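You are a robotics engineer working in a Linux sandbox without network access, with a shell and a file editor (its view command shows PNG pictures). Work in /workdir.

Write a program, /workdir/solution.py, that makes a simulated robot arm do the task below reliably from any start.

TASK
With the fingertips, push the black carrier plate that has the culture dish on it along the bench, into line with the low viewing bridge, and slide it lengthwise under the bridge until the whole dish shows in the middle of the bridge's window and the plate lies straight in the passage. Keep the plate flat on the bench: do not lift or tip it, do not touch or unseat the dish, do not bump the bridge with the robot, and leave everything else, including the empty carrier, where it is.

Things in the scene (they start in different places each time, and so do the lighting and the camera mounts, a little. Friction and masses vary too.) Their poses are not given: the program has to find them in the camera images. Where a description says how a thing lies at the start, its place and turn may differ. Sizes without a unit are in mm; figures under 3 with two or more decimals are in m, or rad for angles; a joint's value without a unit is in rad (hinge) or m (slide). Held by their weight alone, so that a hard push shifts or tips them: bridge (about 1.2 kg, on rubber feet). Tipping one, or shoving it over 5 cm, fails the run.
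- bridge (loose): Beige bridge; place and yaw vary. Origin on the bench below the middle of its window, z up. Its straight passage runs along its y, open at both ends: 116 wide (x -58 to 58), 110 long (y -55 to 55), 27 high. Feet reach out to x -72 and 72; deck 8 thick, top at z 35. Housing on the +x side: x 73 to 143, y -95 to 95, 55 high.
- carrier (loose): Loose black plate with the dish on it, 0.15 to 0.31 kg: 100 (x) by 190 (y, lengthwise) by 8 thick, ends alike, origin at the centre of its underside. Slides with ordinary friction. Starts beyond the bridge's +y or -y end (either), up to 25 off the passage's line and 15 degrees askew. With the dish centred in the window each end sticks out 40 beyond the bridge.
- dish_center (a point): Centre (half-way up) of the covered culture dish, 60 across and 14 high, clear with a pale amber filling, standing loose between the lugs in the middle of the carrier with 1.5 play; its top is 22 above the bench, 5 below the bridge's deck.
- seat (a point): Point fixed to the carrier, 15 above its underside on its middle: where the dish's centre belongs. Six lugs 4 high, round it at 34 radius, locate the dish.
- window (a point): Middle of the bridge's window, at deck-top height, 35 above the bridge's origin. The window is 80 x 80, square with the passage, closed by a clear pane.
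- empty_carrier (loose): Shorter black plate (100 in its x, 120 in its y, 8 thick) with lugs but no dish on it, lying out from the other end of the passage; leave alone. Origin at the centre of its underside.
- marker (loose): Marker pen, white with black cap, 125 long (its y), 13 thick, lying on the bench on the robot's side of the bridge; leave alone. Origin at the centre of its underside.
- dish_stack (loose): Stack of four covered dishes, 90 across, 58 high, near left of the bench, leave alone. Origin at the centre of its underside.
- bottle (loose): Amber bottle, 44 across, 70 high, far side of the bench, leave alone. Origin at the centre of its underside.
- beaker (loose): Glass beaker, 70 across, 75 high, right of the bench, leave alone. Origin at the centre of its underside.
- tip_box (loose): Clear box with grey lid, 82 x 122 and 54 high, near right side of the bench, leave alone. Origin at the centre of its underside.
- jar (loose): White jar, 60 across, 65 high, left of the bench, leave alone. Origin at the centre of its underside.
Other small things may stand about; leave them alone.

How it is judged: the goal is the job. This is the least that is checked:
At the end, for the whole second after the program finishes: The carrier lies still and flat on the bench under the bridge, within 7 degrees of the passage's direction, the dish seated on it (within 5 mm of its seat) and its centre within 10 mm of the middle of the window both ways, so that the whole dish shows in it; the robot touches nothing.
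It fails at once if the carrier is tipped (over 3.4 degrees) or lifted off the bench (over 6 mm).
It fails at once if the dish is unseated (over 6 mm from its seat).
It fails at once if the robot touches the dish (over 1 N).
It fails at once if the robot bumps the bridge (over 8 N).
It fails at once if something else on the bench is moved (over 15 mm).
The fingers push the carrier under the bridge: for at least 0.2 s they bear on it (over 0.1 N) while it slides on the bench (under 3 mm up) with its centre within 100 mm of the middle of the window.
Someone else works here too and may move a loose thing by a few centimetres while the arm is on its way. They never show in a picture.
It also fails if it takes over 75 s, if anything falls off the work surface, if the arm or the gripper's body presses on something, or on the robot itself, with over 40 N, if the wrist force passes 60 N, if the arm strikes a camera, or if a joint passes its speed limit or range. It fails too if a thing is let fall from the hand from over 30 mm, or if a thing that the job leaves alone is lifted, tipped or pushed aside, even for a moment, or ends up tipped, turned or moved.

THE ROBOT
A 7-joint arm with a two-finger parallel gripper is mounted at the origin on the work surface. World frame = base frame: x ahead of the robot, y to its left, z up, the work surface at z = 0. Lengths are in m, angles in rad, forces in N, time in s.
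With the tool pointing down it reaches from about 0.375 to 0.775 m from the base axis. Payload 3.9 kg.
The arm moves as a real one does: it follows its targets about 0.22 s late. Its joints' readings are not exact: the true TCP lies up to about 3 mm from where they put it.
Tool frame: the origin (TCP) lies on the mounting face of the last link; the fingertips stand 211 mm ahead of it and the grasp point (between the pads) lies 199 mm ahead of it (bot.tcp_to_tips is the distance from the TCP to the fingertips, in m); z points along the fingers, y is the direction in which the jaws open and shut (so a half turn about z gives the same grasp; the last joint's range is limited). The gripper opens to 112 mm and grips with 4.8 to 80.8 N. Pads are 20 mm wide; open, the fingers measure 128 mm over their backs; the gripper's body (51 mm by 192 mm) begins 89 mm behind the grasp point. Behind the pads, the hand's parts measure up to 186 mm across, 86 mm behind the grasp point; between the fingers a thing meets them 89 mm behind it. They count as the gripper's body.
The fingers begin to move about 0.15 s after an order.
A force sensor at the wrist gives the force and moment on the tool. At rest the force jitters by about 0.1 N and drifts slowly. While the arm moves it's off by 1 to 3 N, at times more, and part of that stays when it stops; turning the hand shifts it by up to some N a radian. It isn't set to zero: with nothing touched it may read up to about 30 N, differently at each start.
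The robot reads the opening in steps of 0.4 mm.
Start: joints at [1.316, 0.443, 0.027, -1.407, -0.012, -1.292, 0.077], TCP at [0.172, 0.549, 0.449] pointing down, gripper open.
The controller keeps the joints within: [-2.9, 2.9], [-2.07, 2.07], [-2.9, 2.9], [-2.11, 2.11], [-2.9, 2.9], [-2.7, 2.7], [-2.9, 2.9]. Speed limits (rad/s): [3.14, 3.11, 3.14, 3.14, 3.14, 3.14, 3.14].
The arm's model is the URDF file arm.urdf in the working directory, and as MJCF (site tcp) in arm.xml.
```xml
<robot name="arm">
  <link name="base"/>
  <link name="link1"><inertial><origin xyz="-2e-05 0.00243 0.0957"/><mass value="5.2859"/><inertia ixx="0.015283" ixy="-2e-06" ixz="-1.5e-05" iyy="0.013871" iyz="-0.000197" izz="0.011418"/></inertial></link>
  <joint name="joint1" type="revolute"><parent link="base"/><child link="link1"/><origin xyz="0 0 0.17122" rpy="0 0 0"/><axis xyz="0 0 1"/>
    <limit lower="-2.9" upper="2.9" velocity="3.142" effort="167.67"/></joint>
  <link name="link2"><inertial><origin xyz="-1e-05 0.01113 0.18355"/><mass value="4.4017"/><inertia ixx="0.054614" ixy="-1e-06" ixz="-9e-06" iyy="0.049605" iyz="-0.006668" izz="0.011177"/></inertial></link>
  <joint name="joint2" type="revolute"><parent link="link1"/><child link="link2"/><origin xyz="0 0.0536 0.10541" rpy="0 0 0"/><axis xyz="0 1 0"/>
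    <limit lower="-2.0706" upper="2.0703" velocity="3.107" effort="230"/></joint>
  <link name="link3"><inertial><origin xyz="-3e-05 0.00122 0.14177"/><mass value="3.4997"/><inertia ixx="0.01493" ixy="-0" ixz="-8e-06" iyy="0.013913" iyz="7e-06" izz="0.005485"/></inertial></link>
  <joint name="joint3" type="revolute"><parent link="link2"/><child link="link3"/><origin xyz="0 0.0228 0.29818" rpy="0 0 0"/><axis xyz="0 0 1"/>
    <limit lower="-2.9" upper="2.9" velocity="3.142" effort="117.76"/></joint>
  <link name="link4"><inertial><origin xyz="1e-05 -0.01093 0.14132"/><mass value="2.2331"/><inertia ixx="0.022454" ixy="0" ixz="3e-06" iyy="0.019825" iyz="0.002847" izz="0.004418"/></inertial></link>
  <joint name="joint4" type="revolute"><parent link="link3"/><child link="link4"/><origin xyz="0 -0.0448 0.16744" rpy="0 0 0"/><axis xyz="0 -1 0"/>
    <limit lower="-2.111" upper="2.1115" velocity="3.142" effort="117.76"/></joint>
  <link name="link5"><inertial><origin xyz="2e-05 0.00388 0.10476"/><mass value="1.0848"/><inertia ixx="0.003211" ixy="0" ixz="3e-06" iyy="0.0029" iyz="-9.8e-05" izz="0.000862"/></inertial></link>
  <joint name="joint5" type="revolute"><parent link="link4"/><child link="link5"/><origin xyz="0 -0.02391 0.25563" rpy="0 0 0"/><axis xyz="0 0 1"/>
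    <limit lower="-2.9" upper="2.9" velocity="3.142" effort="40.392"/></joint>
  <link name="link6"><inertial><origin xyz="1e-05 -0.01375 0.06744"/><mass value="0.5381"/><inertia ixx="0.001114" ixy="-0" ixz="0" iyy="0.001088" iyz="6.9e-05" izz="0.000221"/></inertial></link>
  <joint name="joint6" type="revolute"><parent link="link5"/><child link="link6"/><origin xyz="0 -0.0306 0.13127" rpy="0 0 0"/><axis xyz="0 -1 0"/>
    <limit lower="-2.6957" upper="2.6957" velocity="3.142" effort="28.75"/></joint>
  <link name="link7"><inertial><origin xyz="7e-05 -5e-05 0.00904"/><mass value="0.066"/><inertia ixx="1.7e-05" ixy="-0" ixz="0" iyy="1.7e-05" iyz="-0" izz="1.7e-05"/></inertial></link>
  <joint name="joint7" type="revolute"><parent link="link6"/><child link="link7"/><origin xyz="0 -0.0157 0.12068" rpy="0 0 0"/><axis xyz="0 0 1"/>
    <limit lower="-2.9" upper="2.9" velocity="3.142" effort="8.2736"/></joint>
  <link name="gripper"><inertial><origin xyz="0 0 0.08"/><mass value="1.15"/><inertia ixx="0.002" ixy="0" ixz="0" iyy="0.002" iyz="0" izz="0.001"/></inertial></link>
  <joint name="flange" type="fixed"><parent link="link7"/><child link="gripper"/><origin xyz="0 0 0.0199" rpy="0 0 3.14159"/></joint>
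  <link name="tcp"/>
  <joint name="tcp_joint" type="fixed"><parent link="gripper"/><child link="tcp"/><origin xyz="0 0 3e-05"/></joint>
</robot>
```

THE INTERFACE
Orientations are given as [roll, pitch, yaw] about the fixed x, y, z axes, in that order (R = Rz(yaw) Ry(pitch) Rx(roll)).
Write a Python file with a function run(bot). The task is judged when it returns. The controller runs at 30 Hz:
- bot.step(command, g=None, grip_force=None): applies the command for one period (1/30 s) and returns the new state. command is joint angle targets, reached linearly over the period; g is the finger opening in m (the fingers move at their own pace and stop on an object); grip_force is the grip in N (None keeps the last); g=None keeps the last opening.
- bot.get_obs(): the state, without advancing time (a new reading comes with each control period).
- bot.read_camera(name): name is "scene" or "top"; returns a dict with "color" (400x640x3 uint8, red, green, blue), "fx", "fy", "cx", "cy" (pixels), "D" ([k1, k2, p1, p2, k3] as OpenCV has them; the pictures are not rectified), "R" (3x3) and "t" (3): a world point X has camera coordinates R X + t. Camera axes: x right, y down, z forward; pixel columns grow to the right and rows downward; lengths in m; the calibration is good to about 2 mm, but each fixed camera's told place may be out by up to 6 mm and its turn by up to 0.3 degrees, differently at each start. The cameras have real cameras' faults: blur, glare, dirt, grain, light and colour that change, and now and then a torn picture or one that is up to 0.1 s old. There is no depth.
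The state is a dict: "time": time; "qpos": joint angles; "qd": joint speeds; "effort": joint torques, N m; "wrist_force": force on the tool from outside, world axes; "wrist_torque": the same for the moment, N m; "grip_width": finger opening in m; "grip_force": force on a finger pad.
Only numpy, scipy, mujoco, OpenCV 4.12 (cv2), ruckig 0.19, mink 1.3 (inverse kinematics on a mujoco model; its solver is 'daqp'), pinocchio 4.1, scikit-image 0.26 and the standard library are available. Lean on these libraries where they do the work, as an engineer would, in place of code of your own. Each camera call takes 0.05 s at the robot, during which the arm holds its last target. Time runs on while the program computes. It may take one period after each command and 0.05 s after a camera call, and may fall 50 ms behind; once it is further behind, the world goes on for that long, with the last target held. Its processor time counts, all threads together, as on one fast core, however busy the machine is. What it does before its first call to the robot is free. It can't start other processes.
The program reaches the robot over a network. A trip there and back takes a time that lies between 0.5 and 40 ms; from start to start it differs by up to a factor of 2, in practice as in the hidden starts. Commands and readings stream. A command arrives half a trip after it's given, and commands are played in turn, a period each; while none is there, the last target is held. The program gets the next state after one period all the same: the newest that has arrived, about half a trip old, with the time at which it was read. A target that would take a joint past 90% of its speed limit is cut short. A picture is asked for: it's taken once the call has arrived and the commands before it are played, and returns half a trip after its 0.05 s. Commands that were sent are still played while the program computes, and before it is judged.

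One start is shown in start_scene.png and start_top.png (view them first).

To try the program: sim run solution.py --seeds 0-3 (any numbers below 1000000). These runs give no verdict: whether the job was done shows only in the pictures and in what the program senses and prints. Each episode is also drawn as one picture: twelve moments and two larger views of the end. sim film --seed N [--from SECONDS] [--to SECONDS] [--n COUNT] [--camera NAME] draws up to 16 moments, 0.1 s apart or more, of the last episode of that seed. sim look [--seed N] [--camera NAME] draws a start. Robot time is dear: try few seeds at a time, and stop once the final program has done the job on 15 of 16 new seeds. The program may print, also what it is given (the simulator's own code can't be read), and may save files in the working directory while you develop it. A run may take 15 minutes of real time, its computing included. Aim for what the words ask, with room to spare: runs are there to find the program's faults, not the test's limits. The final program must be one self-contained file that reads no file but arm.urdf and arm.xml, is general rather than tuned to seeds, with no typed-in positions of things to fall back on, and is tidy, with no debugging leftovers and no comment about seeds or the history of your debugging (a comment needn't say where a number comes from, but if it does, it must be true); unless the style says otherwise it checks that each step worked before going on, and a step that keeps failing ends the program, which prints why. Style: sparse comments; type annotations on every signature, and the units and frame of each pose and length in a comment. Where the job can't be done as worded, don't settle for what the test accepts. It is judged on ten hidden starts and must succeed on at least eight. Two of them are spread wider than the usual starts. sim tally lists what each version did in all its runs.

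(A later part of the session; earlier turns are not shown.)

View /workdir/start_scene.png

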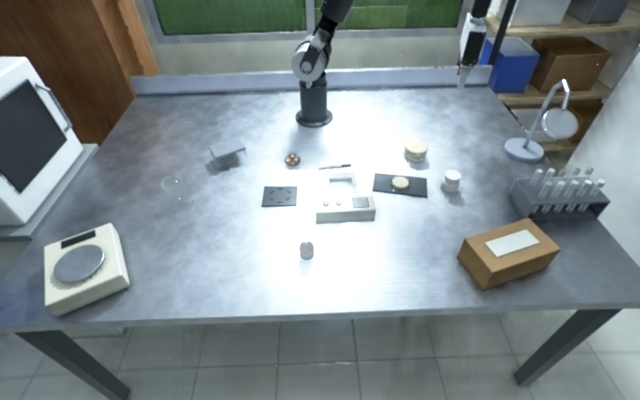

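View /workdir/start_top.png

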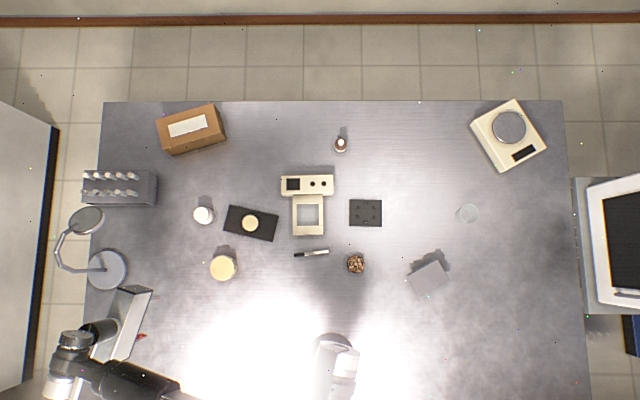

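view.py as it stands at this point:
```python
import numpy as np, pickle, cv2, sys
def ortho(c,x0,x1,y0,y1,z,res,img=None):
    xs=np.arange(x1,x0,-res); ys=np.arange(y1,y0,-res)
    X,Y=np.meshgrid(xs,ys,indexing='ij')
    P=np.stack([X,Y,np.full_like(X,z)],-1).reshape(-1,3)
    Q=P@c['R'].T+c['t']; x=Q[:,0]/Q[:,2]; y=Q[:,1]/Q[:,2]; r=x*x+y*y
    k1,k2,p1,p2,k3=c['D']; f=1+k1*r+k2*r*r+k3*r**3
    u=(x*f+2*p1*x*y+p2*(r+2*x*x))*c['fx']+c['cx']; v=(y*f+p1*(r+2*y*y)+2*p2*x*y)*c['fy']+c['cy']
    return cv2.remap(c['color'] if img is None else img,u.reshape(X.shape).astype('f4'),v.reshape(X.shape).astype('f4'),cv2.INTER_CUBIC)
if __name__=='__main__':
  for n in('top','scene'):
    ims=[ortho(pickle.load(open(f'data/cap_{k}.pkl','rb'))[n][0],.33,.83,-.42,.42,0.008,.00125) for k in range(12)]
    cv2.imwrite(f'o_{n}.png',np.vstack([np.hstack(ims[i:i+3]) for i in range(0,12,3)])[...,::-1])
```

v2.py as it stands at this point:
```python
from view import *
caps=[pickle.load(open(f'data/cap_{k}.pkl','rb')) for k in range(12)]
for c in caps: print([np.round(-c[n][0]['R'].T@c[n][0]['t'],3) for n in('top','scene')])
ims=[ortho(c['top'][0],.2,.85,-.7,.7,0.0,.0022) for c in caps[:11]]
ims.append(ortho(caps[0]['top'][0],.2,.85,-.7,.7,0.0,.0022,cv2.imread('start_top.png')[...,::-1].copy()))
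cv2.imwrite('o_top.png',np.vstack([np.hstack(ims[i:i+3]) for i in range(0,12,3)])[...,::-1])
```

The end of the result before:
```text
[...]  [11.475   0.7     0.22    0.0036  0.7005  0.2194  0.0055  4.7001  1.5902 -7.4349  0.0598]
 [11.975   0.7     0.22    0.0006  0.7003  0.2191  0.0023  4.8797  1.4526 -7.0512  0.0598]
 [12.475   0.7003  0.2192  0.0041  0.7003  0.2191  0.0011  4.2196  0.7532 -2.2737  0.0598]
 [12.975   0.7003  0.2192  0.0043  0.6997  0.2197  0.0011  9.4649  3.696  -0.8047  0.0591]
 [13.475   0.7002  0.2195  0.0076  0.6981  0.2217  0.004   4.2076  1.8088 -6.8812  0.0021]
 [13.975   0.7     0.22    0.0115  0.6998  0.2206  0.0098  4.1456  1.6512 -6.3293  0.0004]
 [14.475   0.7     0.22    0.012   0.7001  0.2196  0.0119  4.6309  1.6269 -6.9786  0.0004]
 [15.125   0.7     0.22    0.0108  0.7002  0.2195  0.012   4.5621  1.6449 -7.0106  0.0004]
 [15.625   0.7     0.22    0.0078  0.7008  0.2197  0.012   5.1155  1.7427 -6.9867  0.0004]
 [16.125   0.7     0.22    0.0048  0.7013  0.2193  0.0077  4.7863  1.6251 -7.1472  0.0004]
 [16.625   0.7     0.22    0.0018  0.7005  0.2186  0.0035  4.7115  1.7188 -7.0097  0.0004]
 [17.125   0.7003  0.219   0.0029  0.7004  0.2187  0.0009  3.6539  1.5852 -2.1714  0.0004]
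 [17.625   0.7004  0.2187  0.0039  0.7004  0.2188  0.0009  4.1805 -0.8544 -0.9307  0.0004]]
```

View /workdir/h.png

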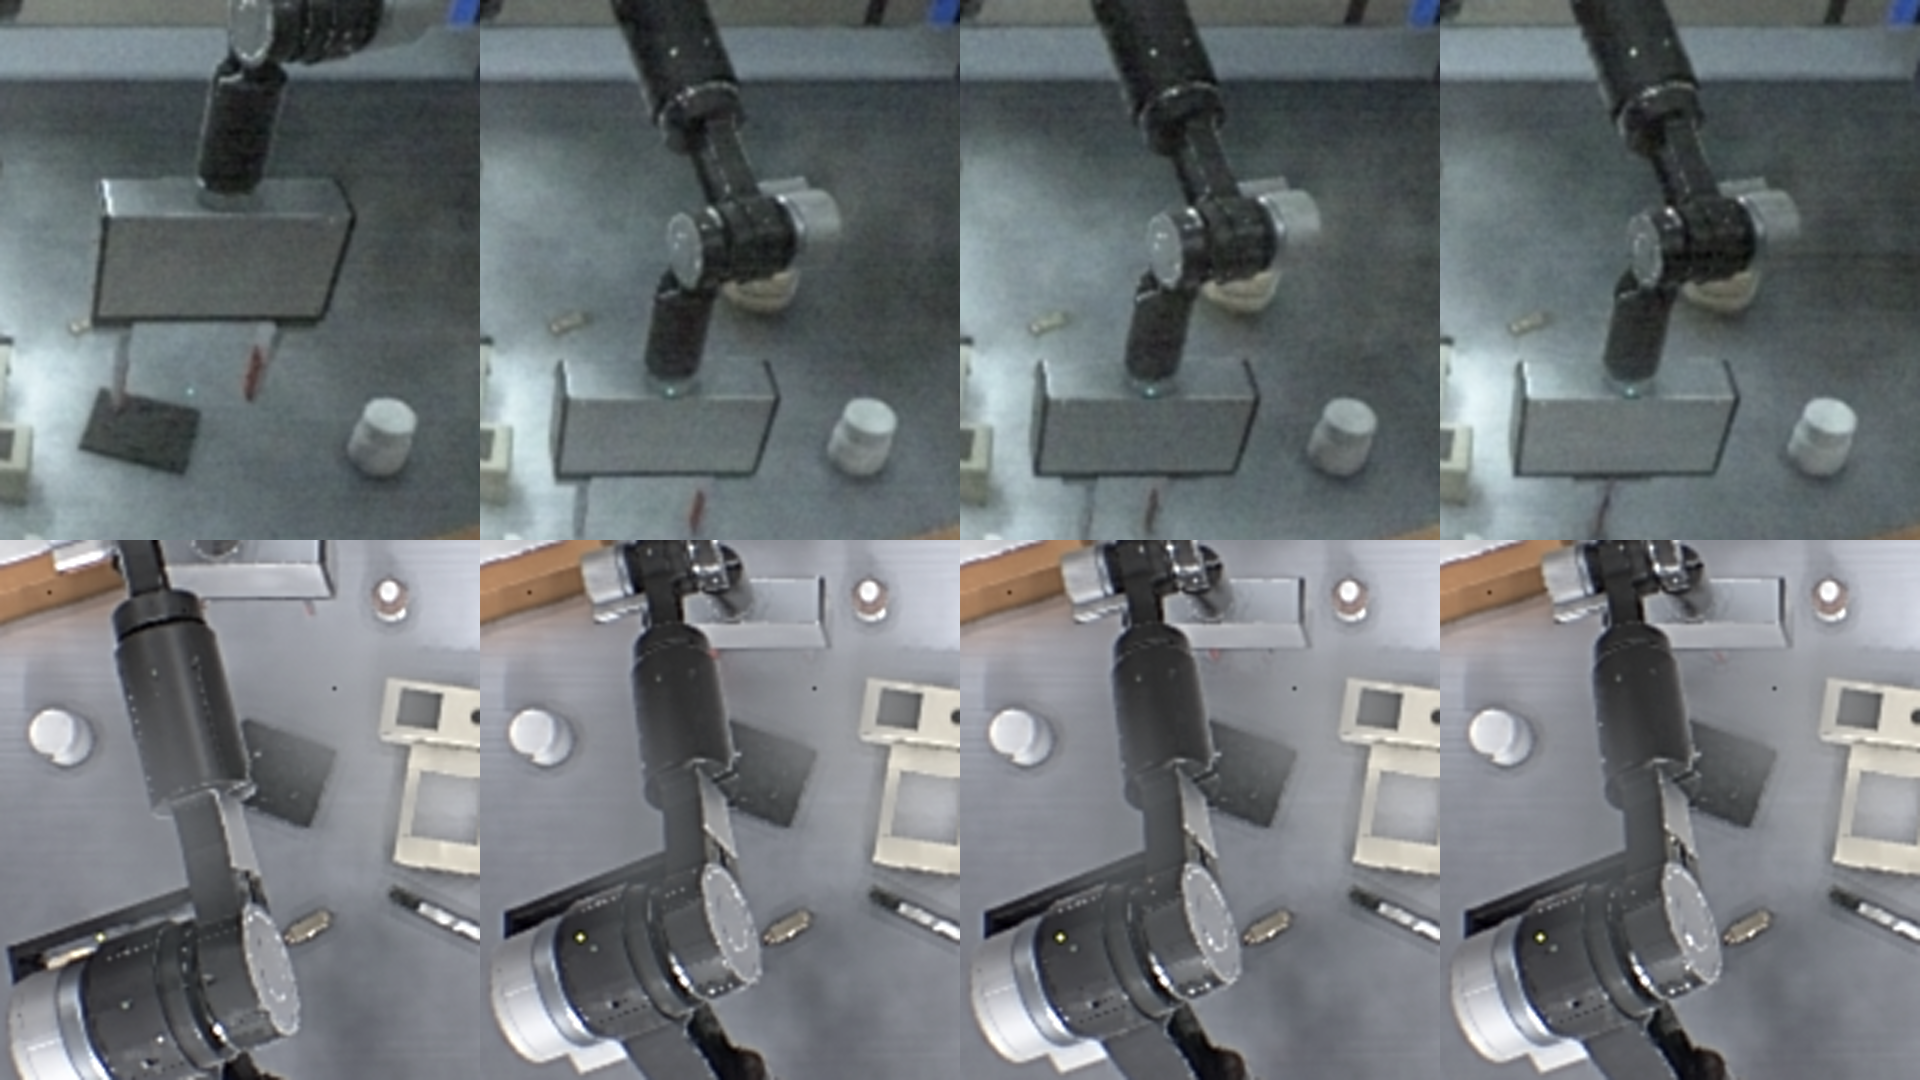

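```bash
cd /workdir; cat > vision.py <<'E'
from __future__ import annotations

from dataclasses import dataclass
from typing import Any, Callable, Iterator

import cv2
import mink
import mujoco
import numpy as np
import ruckig
from scipy.spatial.transform import Rotation

Array = np.ndarray
cv2.setNumThreads(1)

# Sizes, m, each in the thing's own frame.
HALF_WIDTH, HALF_LENGTH, THICKNESS = 0.050, 0.095, 0.008  # carrier
EMPTY_HALF_LENGTH = 0.060
FILLING_RADIUS, FILLING_TOP = 0.029, 0.018
PASSAGE_HALF_WIDTH, PASSAGE_HALF_LENGTH = 0.058, 0.055
DECK_HALF_WIDTH, DECK_BOTTOM, DECK_TOP, HALF_WINDOW = 0.072, 0.027, 0.035, 0.040
HOUSING_X, HOUSING_HALF_LENGTH, HOUSING_TOP = (0.073, 0.143), 0.095, 0.055


class Failure(Exception):
    """A step that did not work and cannot be made good."""


def rot(angle: float) -> Array:
    """Plane rotation by `angle` (rad)."""
    c, s = np.cos(angle), np.sin(angle)
    return np.array([[c, -s], [s, c]])


def wrap_half_turn(angle: float) -> float:
    """`angle` (rad) less whole half turns, within a quarter turn of zero."""
    return (angle + np.pi / 2) % np.pi - np.pi / 2


def place(pose: Array, points: Array) -> Array:
    """Points (m) of a frame with `pose` [x m, y m, yaw rad], in that pose's parent frame."""
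    return pose[:2] + points @ rot(pose[2]).T


def box(x: tuple[float, float], y: tuple[float, float], z: tuple[float, float]) -> Array:
    """Corners of the box with these ranges (m)."""
    return np.array([[a, b, c] for a in x for b in y for c in z])


# ---------------------------------------------------------------- vision

# An outline has a row for each edge point, in the thing's frame: x, y (m), outward normal x, y,
# height of the edge's top and foot (m), shade (+1 darker inside, -1 lighter inside, 0 either).
EDGE_SPACING = 0.008  # m


def edge(start: tuple[float, float], end: tuple[float, float], top: float, foot: float, shade: int) -> Array:
    """Outline of a straight edge (m, thing's frame) with the solid on its left."""
    a, span = np.array(start), np.subtract(end, start)
    length = np.linalg.norm(span)
    steps = np.linspace(0.006, length - 0.006, max(2, round(length / EDGE_SPACING))) / length
    return np.array([[*(a + s * span), span[1] / length, -span[0] / length, top, foot, shade] for s in steps])


def polygon(corners: list[tuple[float, float]], top: float, foot: float, shade: int) -> Array:
    """Outline through `corners` (m, thing's frame) with the solid on its left."""
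    return np.vstack([edge(a, b, top, foot, shade) for a, b in zip(corners, corners[1:] + corners[:1])])


def rectangle(x0: float, x1: float, y0: float, y1: float) -> list[tuple[float, float]]:
    """Corners (m), anticlockwise."""
    return [(x0, y0), (x1, y0), (x1, y1), (x0, y1)]


def circle(x: float, y: float, radius: float, top: float, foot: float, shade: int) -> Array:
    """Outline of an upright cylinder (m, thing's frame)."""
    turns = np.linspace(0, 2 * np.pi, max(8, round(2 * np.pi * radius / EDGE_SPACING)), endpoint=False)
    return np.array([[x + radius * c, y + radius * s, c, s, top, foot, shade]
                     for c, s in zip(np.cos(turns), np.sin(turns))])


def bridge_outline() -> Array:
    w, h, (x0, x1), hh = DECK_HALF_WIDTH, PASSAGE_HALF_LENGTH, HOUSING_X, HOUSING_HALF_LENGTH
    return np.vstack([
        edge((-w, h), (-w, -h), DECK_TOP, 0, 0),
        edge((-w, -h), (0.05, -h), DECK_TOP, DECK_BOTTOM, 0),
        edge((0.05, h), (-w, h), DECK_TOP, DECK_BOTTOM, 0),
        polygon(rectangle(-HALF_WINDOW, HALF_WINDOW, -HALF_WINDOW, HALF_WINDOW)[::-1], DECK_TOP, DECK_BOTTOM, 0),
        edge((x1, -hh), (x1, hh), HOUSING_TOP, HOUSING_TOP, 0),
        edge((x0, -hh), (x1, -hh), HOUSING_TOP, 0, 0),
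        edge((x1, hh), (x0, hh), HOUSING_TOP, 0, 0),
        edge((x0, hh), (x0, h), HOUSING_TOP, 0, 0),
        edge((x0, -h), (x0, -hh), HOUSING_TOP, 0, 0),
        #DETAIL
    ])


BRIDGE = bridge_outline()
CARRIER = np.vstack([polygon(rectangle(-HALF_WIDTH, HALF_WIDTH, -HALF_LENGTH, HALF_LENGTH), THICKNESS, 0, 1),
                     circle(0, 0, FILLING_RADIUS, FILLING_TOP, FILLING_TOP, -1)])
EMPTY_CARRIER = polygon(rectangle(-HALF_WIDTH, HALF_WIDTH, -EMPTY_HALF_LENGTH, EMPTY_HALF_LENGTH), THICKNESS, 0, 1)


class View:
    """One camera's picture. `shift` (m, world x and y) corrects the camera's told place."""

    def __init__(self, shots: list[dict[str, Any]], shift: Array) -> None:
        self.lens = shots[0]
        self.shift = shift
        a, b, c = (shot["color"] for shot in shots)
        rgb = np.maximum(np.minimum(a, b), np.minimum(np.maximum(a, b), c)).astype(np.float32)  # median
        self.image = cv2.transform(rgb, np.array([[1 / 3, 1 / 3, 1 / 3], [0.5, 0.5, -1.0]]))  # light, yellowness
        self.clear = np.ones(rgb.shape[:2], np.uint8)

    @property
    def eye(self) -> Array:
        """The camera's place, m, world."""
        return -self.lens["R"].T @ self.lens["t"] + [*self.shift, 0]

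    def project(self, xy: Array, z: Array | float) -> tuple[Array, Array]:
        """Pixel columns and rows of world points (m)."""
        lens = self.lens
        dx, dy, dz = xy[..., 0] - self.eye[0], xy[..., 1] - self.eye[1], z - self.eye[2]
        x, y, depth = (r[0] * dx + r[1] * dy + r[2] * dz for r in lens["R"])
        x, y = x / depth, y / depth
        k1, k2, p1, p2, k3 = lens["D"]
        r2 = np.minimum(x * x + y * y, 1.5)
        radial = 1 + r2 * (k1 + r2 * (k2 + r2 * k3))
        u = lens["fx"] * (x * radial + 2 * p1 * x * y + p2 * (r2 + 2 * x * x)) + lens["cx"]
        v = lens["fy"] * (y * radial + 2 * p2 * x * y + p1 * (r2 + 2 * y * y)) + lens["cy"]
        return u.astype(np.float32), v.astype(np.float32)

    def sample(self, xy: Array, z: Array | float) -> tuple[Array, Array]:
        """The picture at a grid of world points (m), and which of them are in clear view."""
        u, v = self.project(xy, z)
        return cv2.remap(self.image, u, v, cv2.INTER_LINEAR), cv2.remap(self.clear, u, v, cv2.INTER_NEAREST)

    def hide(self, solids: list[Array]) -> None:
        """Disregard what lies behind these convex solids (corner points, m, world)."""
        for corners in solids:
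            pixels = np.stack(self.project(corners[:, :2], corners[:, 2]), axis=1)
            cv2.fillConvexPoly(self.clear, cv2.convexHull(np.round(pixels).astype(np.int32)), 0)

    def silhouette(self, outline: Array, pose: Array) -> tuple[Array, Array, Array]:
        """Points (m), normals and heights (m) in the world of the edges that bound the thing in this view."""
        points, normals = place(pose, outline[:, :2]), outline[:, 2:4] @ rot(pose[2]).T
        facing = np.sum((self.eye[:2] - points) * normals, axis=1) > 0
        return points, normals, np.where(facing, outline[:, 5], outline[:, 4])


def edge_strength(slope: Array, shade: Array | float) -> Array:
    """How much an outward slope of [light, yellowness] looks like an edge of this shade."""
    return np.where(shade == 0, np.hypot(slope[..., 0], slope[..., 1]), shade * slope[..., 0])


def search(views: list[View], outline: Array, centre: Array, reach: Array) -> Array:
    """The pose within `reach` of `centre` (both [x m, y m, yaw rad], world) that best matches the pictures."""
    cell, turn = 0.003, 0.06  # m, rad
    pad = int(np.hypot(outline[:, 0], outline[:, 1]).max() / cell) + 2
    nx, ny, nyaw = (reach / [cell, cell, turn]).astype(int)
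    grid = centre[:2] + cell * np.stack(np.mgrid[-nx - pad:nx + pad + 1, -ny - pad:ny + pad + 1], axis=-1)
    yaws = centre[2] + turn * np.arange(-nyaw, nyaw + 1)
    score = np.zeros((len(yaws), 2 * nx + 1, 2 * ny + 1), np.float32)
    for view in views:
        fields = {}
        for z in np.unique(outline[:, 4:6]):
            plan, clear = view.sample(grid, z)
            plan = cv2.GaussianBlur(plan, (0, 0), 1.0)
            gx, gy = np.gradient(plan, axis=(0, 1))
            scale = (clear / np.sqrt(np.sum(gx * gx + gy * gy, axis=2) + 3.0 ** 2))[..., None]
            fields[z] = gx * scale, gy * scale
        for total, yaw in zip(score, yaws):
            points, normals, heights = view.silhouette(outline, np.array([*centre[:2], yaw]))
            cells = pad + np.round((points - centre[:2]) / cell).astype(int)
            for (i, j), (a, b), z, shade in zip(cells, normals.tolist(), heights, outline[:, 6].tolist()):
                gx, gy = (g[i:i + 2 * nx + 1, j:j + 2 * ny + 1] for g in fields[z])
                across = cv2.addWeighted(gx, a, gy, b, 0)
                if shade:
                    total += shade * across[..., 0]
                else:
                    across *= across
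                    total += across[..., 0] + across[..., 1]
    k, i, j = np.unravel_index(score.argmax(), score.shape)
    return np.array([*grid[pad + i, pad + j], yaws[k]])


@dataclass
class Fit:
    pose: Array  # x m, y m, yaw rad, world
    match: float  # share of the outline in clear view that lies on an edge, in the camera that sees it best
    support: float  # edge points that hold the pose in its least certain direction

    @property
    def good(self) -> bool:
        return self.match > 0.55 and self.support > 5


def edge_offsets(view: View, outline: Array, pose: Array, span: float) -> tuple[Array, Array, Array, Array]:
    """For outline points in clear view: how far out (m, up to `span`) the picture's edge lies,
    its weight, its Jacobian in the pose (world), and its strength (grey levels per mm)."""
    step = 0.0005  # m
    points, normals, heights = view.silhouette(outline, pose)
    tangents = normals @ rot(np.pi / 2).T
    offsets = step * np.arange(-round(span / step) - 4, round(span / step) + 5)
    rays = points[:, None] + offsets[:, None] * normals[:, None]
    strips = [view.sample(rays + side * tangents[:, None], heights[:, None]) for side in (-0.003, 0.0, 0.003)]
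    profile = cv2.GaussianBlur(sum(s[0] for s in strips) / 3, (13, 1), 2.5)
    strength = edge_strength((profile[:, 8:] - profile[:, :-8]) / 4, outline[:, 6:7])
    best = strength.argmax(axis=1)
    peak = strength.max(axis=1)
    weight = np.clip(peak / 2.0 - 0.2, 0, 1) * (best > 0) * (best < strength.shape[1] - 1)
    lever = points - pose[:2]
    jacobian = np.column_stack([normals, lever[:, 0] * normals[:, 1] - lever[:, 1] * normals[:, 0]])
    seen = strips[1][1].all(axis=1)
    return offsets[4 + best][seen], weight[seen], jacobian[seen], peak[seen]


def refine(views: list[View], outline: Array, pose: Array) -> Fit:
    """Fit the outline to the pictures' edges from a `pose` ([x m, y m, yaw rad], world) a few mm off."""
    units = np.array([1.0, 1.0, 0.06])  # a turn is weighed by how far it moves a point 60 mm out
    for span, scatter in ((0.008, 0.004), (0.006, 0.002), (0.005, 0.0015)):
        parts = [edge_offsets(view, outline, pose, span) for view in views]
        offset, weight, jacobian, _ = (np.concatenate(column) for column in zip(*parts))
        jacobian = jacobian / units
        move = np.zeros(3)
        for _ in range(5):
            trust = weight / (1 + ((offset - jacobian @ move) / scatter) ** 2)
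            information = jacobian.T @ (trust[:, None] * jacobian)
            move = np.linalg.solve(information + 0.1 * np.eye(3), jacobian.T @ (trust * offset))
        pose = pose + move / units
    match = max(np.sum(w * (np.abs(d - j @ (move / units)) < 0.0025)) / max(len(d), len(outline) / 4)
                for d, w, j, _ in parts)
    return Fit(pose, float(match), float(np.linalg.eigvalsh(information)[0]))
E
cat > t1.py <<'E'
from vision import *
import pickle,time
from view import ortho
np.set_printoptions(precision=1,suppress=True,linewidth=200)
U=np.array([1e3,1e3,57.3]); acc={}
for k in range(12):
    c=pickle.load(open(f'data/cap_{k}.pkl','rb')); r={}
    t=time.time()
    for n in('top','scene'):
        v=View(c[n][:3],np.zeros(2))
        for nm,o,reach in(('B',BRIDGE,[.2,.25,.6]),('C',CARRIER,[.25,.45,.8])):
            f=refine([v],o,search([v],o,np.array([.56,0,0]),np.array(reach))); r[n,nm]=f
            if f.good:
                img=np.mean([s['color'] for s in c[n]],0).astype('f4')
                z=.055 if nm=='B' else .008
                g=np.stack(np.mgrid[.16:-.1:-.0005,.12:-.12:-.0005],-1)
                acc.setdefault((n,nm),[]).append(cv2.remap(img,*v.project(place(f.pose,g),z),cv2.INTER_CUBIC))
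    print(k,'%.2f'%(time.time()-t),*[f"{nm} {r['top',nm].pose*U} d{(r['scene',nm].pose-r['top',nm].pose)*U} m{r['top',nm].match:.2f}/{r['scene',nm].match:.2f} s{r['top',nm].support:.0f}/{r['scene',nm].support:.0f}" for nm in 'BC'])
cv2.imwrite('avg.png',np.hstack([np.mean(a,0) for a in acc.values()])[...,::-1])
E
python3 t1.py
```

View /workdir/avg.png

```text
0 0.60 B [507.5  17.   -8.6] d[-16.8  -0.2   1. ] m0.85/0.60 s36/21 C [ 481.  -177.2   -2. ] d[-13.   -1.6  -0.5] m0.99/0.71 s32/13
1 0.60 B [616.9 -46.3   8. ] d[ 9.8 -9.7 -0.2] m0.79/0.93 s30/51 C [ 647.5 -258.6    5.1] d[12.1 -8.8  0.2] m0.97/0.94 s27/18
2 0.58 B [514.4  -5.5  -7. ] d[-5.9  3.8 -0.3] m0.97/0.67 s40/29 C [ 479.  -205.3  -20. ] d[-3.9  6.1  0.4] m0.93/0.86 s29/16
3 0.61 B [440.2  63.8   1.4] d[1.9 3.  0. ] m0.94/0.70 s43/27 C [ 457.8 -149.2   -8.2] d[ 3.3  4.8 -0.4] m1.00/0.85 s29/20
4 0.62 B [516.  111.   -7.6] d[-4.3  1.4  0.3] m0.83/0.71 s36/36 C [507.4 -93.3 -16.7] d[-1.8 -0.6  0.3] m0.96/0.99 s31/29
5 0.62 B [578.8  20.3  -3.8] d[-0.3 -2.9  0.3] m0.91/0.92 s42/42 C [571.2 220.2 -16.8] d[-1.1 -3.   0. ] m0.97/0.96 s32/21
6 0.67 B [ 656.5 -117.9   -2. ] d[2.2 2.3 0.5] m0.78/0.75 s30/35 C [687.8  87.6  -6.7] d[ 4.7  2.2 -0.1] m0.95/1.00 s31/33
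7 0.63 B [468.8  31.7  -4.6] d[-6.2  4.8  0.4] m0.98/0.70 s43/32 C [ 468.2 -174.4    4.4] d[-5.4  4.5 -0. ] m0.99/0.83 s31/23
8 0.60 B [537.7 -27.5   5.1] d[ 7.8  1.5 -0.3] m0.93/0.54 s42/25 C [540.1 173.7   1.1] d[ 9.7  0.1 -0. ] m1.00/0.95 s30/20
9 0.60 B [546.  -85.1   4.9] d[-9.3  1.3  0.7] m0.99/0.86 s40/42 C [540.2 127.7  16.4] d[-7.7  0.5  0.1] m0.93/0.79 s29/14
10 0.59 B [572.1   0.3  -6.3] d[ 2.2  6.9 -0. ] m0.97/0.62 s41/25 C [ 547.8 -193.4    3.4] d[5.7 4.9 0.2] m0.99/0.76 s30/18
11 0.58 B [491.8 197.5 -18.9] d[  89.3 -239.5   10.9] m0.26/0.67 s4/24 C [590.4 174.5 -18.6] d[ 4.6 -3.8 -0.1] m0.97/0.91 s28/24
[ WARN:0@7.744] global loadsave.cpp:1063 imwrite_ Unsupported depth image for selected encoder is fallbacked to CV_8U.
```

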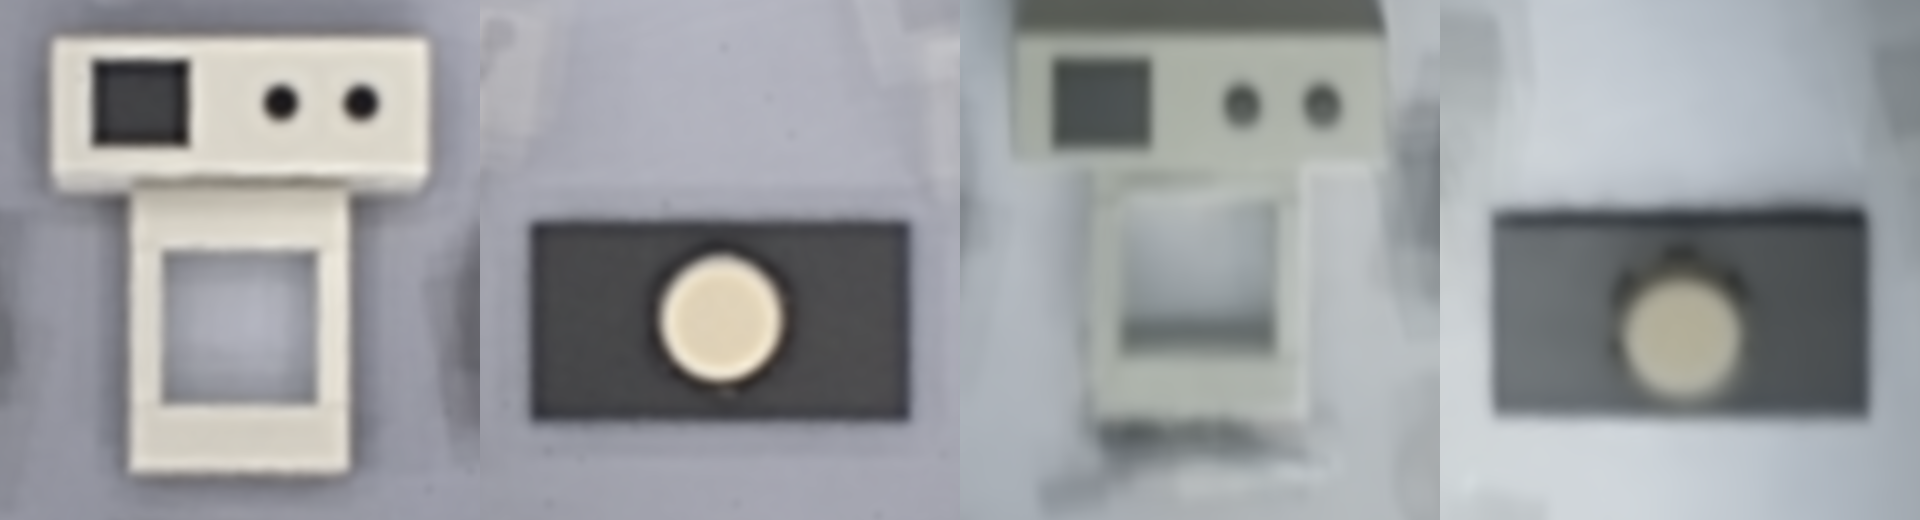

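```bash
cd /workdir; python3 - <<'E'
s=open('vision.py').read()
s=s.replace("        #DETAIL\n","""        polygon(rectangle(0.086, 0.130, 0.025, 0.075), HOUSING_TOP, HOUSING_TOP, 1),  # screen
        circle(0.108, -0.020, 0.009, HOUSING_TOP, HOUSING_TOP, 1),  # knobs
        circle(0.108, -0.060, 0.009, HOUSING_TOP, HOUSING_TOP, 1),
""").replace("[::-1], DECK_TOP, DECK_BOTTOM, 0)","[::-1], DECK_TOP, DECK_TOP, 0)").replace("0.029, 0.018","0.030, 0.017")
open('vision.py','w').write(s)
E
cat >> t1.py <<'E'
res={}
for k in range(12):
    c=pickle.load(open(f'data/cap_{k}.pkl','rb'))
    for n in('top','scene'):
        v=View(c[n][:3],np.zeros(2))
        for nm,o,reach in(('B',BRIDGE,[.2,.25,.6]),('C',CARRIER,[.25,.45,.8])):
            f=refine([v],o,search([v],o,np.array([.56,0,0]),np.array(reach)))
            if f.good:
                d,w,_,p=edge_offsets(v,o,f.pose,.006); res.setdefault((n,nm),[]).append(np.where(w>.3,d,np.nan))
for (n,nm),a in res.items():
    o=BRIDGE if nm=='B' else CARRIER; a=np.array(a)*1e3; print(n,nm)
    key=[(round(r[2],2),round(r[3],2),round(r[0]*r[2]+r[1]*r[3],3)) for r in o]
    for kk in dict.fromkeys(key):
        m=np.array([q==kk for q in key])
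        if m.sum()>2: print('   ',*map(float,kk),np.nanmedian(a[:,m],1))
E
python3 t1.py 2>/dev/null
```

```text
0 0.68 B [507.5  17.1  -8.4] d[-16.6  -0.3   0.2] m0.89/0.71 s47/25 C [ 481.  -177.2   -2. ] d[-12.8  -1.9  -0.8] m1.00/0.58 s33/13
1 0.67 B [616.4 -46.3   7.7] d[10.3 -9.9 -0. ] m0.88/0.97 s47/52 C [ 647.5 -258.5    5.1] d[12.  -8.7  0.1] m1.00/0.88 s30/19
2 0.67 B [514.5  -5.5  -7.1] d[-6.1  4.  -0.2] m0.98/0.74 s47/38 C [ 478.9 -205.3  -20. ] d[-4.1  5.8  0.6] m0.94/0.83 s32/18
3 0.66 B [440.5  63.9   1.4] d[1.9 2.8 0.3] m0.98/0.79 s46/35 C [ 457.8 -149.1   -8.2] d[ 2.5  4.2 -0.1] m0.99/0.85 s32/20
4 0.62 B [515.5 110.9  -7.5] d[-3.9  1.3  0.2] m0.88/0.81 s46/39 C [507.4 -93.2 -16.7] d[-2.  -0.8  0.3] m0.97/0.97 s33/27
5 0.69 B [578.7  20.3  -3.9] d[-0.1 -3.   0.3] m0.92/0.99 s47/49 C [571.2 220.1 -16.8] d[-1.8 -3.   0.5] m0.97/0.86 s32/22
6 0.69 B [ 656.1 -117.7   -2. ] d[2.9 2.1 0.1] m0.85/0.82 s44/42 C [687.7  87.6  -6.7] d[ 4.7  2.3 -0.1] m0.98/1.00 s31/32
7 0.66 B [468.8  31.7  -4.6] d[-5.5  4.8  0. ] m0.99/0.82 s50/39 C [ 468.2 -174.3    4.4] d[-5.7  4.3  0.1] m1.00/0.78 s31/21
8 0.67 B [538.  -27.4   4.8] d[7.6 1.7 0.1] m0.92/0.66 s48/25 C [540.1 173.7   1.2] d[9.3 0.2 0. ] m1.00/0.93 s32/22
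9 0.65 B [545.9 -84.9   4.8] d[-9.   1.2  0.4] m0.97/0.89 s41/47 C [540.1 127.8  16.4] d[-7.3 -0.5  0.1] m0.98/0.67 s33/13
10 0.67 B [572.1   0.3  -6.3] d[ 3.   6.2 -0.2] m0.97/0.74 s47/28 C [ 547.7 -193.3    3.4] d[5.2 4.3 0.8] m0.98/0.82 s31/16
11 0.66 B [578.6 -38.9  -8.4] d[ 2.7 -3.  -0. ] m0.39/0.75 s20/31 C [590.3 174.5 -18.6] d[ 4.3 -3.6 -0.3] m0.99/0.81 s32/23
top B
    -1.0 -0.0 0.072 [-1.  -4.5 -1.   0.  -1.8 -0.5 -4.  -1.  -0.8 -0.2 -1. ]
    0.0 -1.0 0.055 [ 0.   0.5  0.5  0.  -0.5  0.5  0.   0.   0.   0.5  0.5]
    0.0 1.0 0.055 [0.  0.  0.5 0.5 0.  0.  0.  0.  0.  1.  0.5]
    0.0 -1.0 -0.04 [ 0.   0.2  0.   1.8  0.2  0.5 -0.2  0.  -0.2  1.5  0.5]
    -1.0 -0.0 -0.04 [ 0.5  0.5  0.5 -1.   0.   1.   1.   0.8  0.5  1.   1.2]
    0.0 1.0 -0.04 [-0.5  1.  -0.5 -0.5  0.   0.2 -0.2  0.   0.   0.8  0.5]
    1.0 -0.0 -0.04 [-0.5  0.2 -0.5  0.   0.   0.5 -0.2  0.  -0.5  1.   0.2]
    1.0 -0.0 0.143 [-2.5 -2.  -1.5 -1.5 -2.5 -2.2 -2.2 -2.  -2.  -0.5 -2. ]
    0.0 -1.0 0.095 [-1.  -1.5 -2.  -1.  -1.5 -1.  -0.5 -1.  -2.5  0.  -1. ]
    0.0 1.0 0.095 [-2.   0.  -0.5  0.  -1.5 -0.5 -2.5 -1.  -1.   0.5 -1. ]
    -1.0 -0.0 -0.073 [-1.5 -2.  -2.  -1.5 -1.8 -1.2 -2.5 -1.2 -1.8 -1.  -1.5]
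    0.0 -1.0 -0.025 [-0.5  0.  -0.5 -0.5 -1.  -0.5 -0.8 -0.8 -0.2 -1.  -0.8]
    1.0 -0.0 0.13 [ 1.2  0.2  0.8  0.5  0.   1.   0.5  0.5  1.2 -0.5  0. ]
    0.0 1.0 0.075 [ 0.2 -1.8 -0.2 -0.5 -0.8 -0.8 -0.5 -0.2 -0.5 -2.5 -0.8]
    -1.0 -0.0 -0.086 [ 0.  -0.2 -1.5 -1.   0.2 -0.2 -0.5 -0.2 -2.  -2.  -1.2]
top C
    0.0 -1.0 0.095 [ 0.  -0.5  0.2  0.5  0.   0.   0.   0.  -0.5  0.  -0.5  0. ]
    1.0 -0.0 0.05 [-0.5 -0.2  0.   0.   0.   0.   0.  -0.2 -0.5  0.   0.2  0. ]
    0.0 1.0 0.095 [ 0.2 -0.8  0.   0.5  0.  -0.2  0.  -0.2  0.   0.   0.   0. ]
    -1.0 -0.0 0.05 [-0.5 -0.5 -0.2  0.  -0.2 -0.5  0.  -0.8 -0.5  0.  -0.2  0.5]
scene B
    -1.0 -0.0 0.072 [ 0.2  0.  -1.2 -0.5  0.8  1.5  0.8  1.5 -1.5 -0.8 -0.8 -0.5]
    0.0 -1.0 0.055 [-4.   0.  -0.5  0.2 -0.2  0.5 -0.5 -0.5 -4.  -0.5 -2.   0.5]
    0.0 1.0 0.055 [-2.   0.  -0.5 -0.5  0.5  0.  -1.5 -0.5 -1.5  0.   1.   1. ]
    0.0 -1.0 -0.04 [-0.5  0.5 -0.5  0.5  0.   0.2  0.2 -0.2  0.8  0.   1.5  1.5]
    -1.0 -0.0 -0.04 [-3.5 -0.5 -2.2 -4.5 -1.5 -0.5 -0.5 -3.  -3.2 -0.2 -4.  -0.8]
    0.0 1.0 -0.04 [-1.8  0.5 -0.2  2.  -2.5  0.5  1.5 -0.8  0.2  0.  -2.5 -0.5]
    1.0 -0.0 -0.04 [-0.8  1.8  3.5  1.8 -0.8  0.2  0.   0.   0.8  0.2  1.   5. ]
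    1.0 -0.0 0.143 [-0.5  0.  -0.8 -1.   0.   0.5 -0.5  0.  -0.5 -0.2 -1.2 -0.5]
    0.0 -1.0 0.095 [-2.  -2.5  1.  -0.5  0.  -1.5 -2.   0.  -3.5 -1.  -1.5 -3. ]
    0.0 1.0 0.095 [ 0.5 -1.  -0.5 -1.   0.5 -0.5 -4.5  1.5 -1.  -2.5  0.  -0.5]
    -1.0 -0.0 -0.073 [-2.5 -1.5 -5.  -4.5 -4.5 -1.8 -2.8 -4.5 -5.  -2.5 -5.  -2.2]
    0.0 -1.0 -0.025 [ 0.2 -0.5  0.   0.   0.  -0.5 -0.5  0.  -0.2  0.2  1.2  0. ]
    1.0 -0.0 0.13 [ 2.  -1.2  0.5 -0.2  0.8  0.2  1.   2.5  1.2  0.   0.8  0.8]
    0.0 1.0 0.075 [ 0.5 -1.5  0.2  0.   0.  -1.  -0.5  0.   0.  -3.   0.   0. ]
    -1.0 -0.0 -0.086 [ 0.2  0.5  1.   0.2  0.8  0.8  0.  -1.   0.8  0.5  2.2  0.8]
scene C
    0.0 -1.0 0.095 [-0.5 -0.5 -2.2 -2.  -0.5 -1.   0.  -1.  -1.5 -2.5 -1.  -0.5]
    1.0 -0.0 0.05 [-1.5 -1.  -1.  -1.  -0.8 -1.2 -0.5 -0.8 -1.  -2.2 -1.5 -1.5]
    0.0 1.0 0.095 [-2.8 -2.5 -1.5 -1.   0.  -1.   0.5 -1.  -1.5 -1.5 -2.  -0.8]
    -1.0 -0.0 0.05 [-2.  -1.  -1.5 -2.5 -1.  -1.2 -0.5 -1.  -1.8 -0.5 -1.5 -2. ]
```

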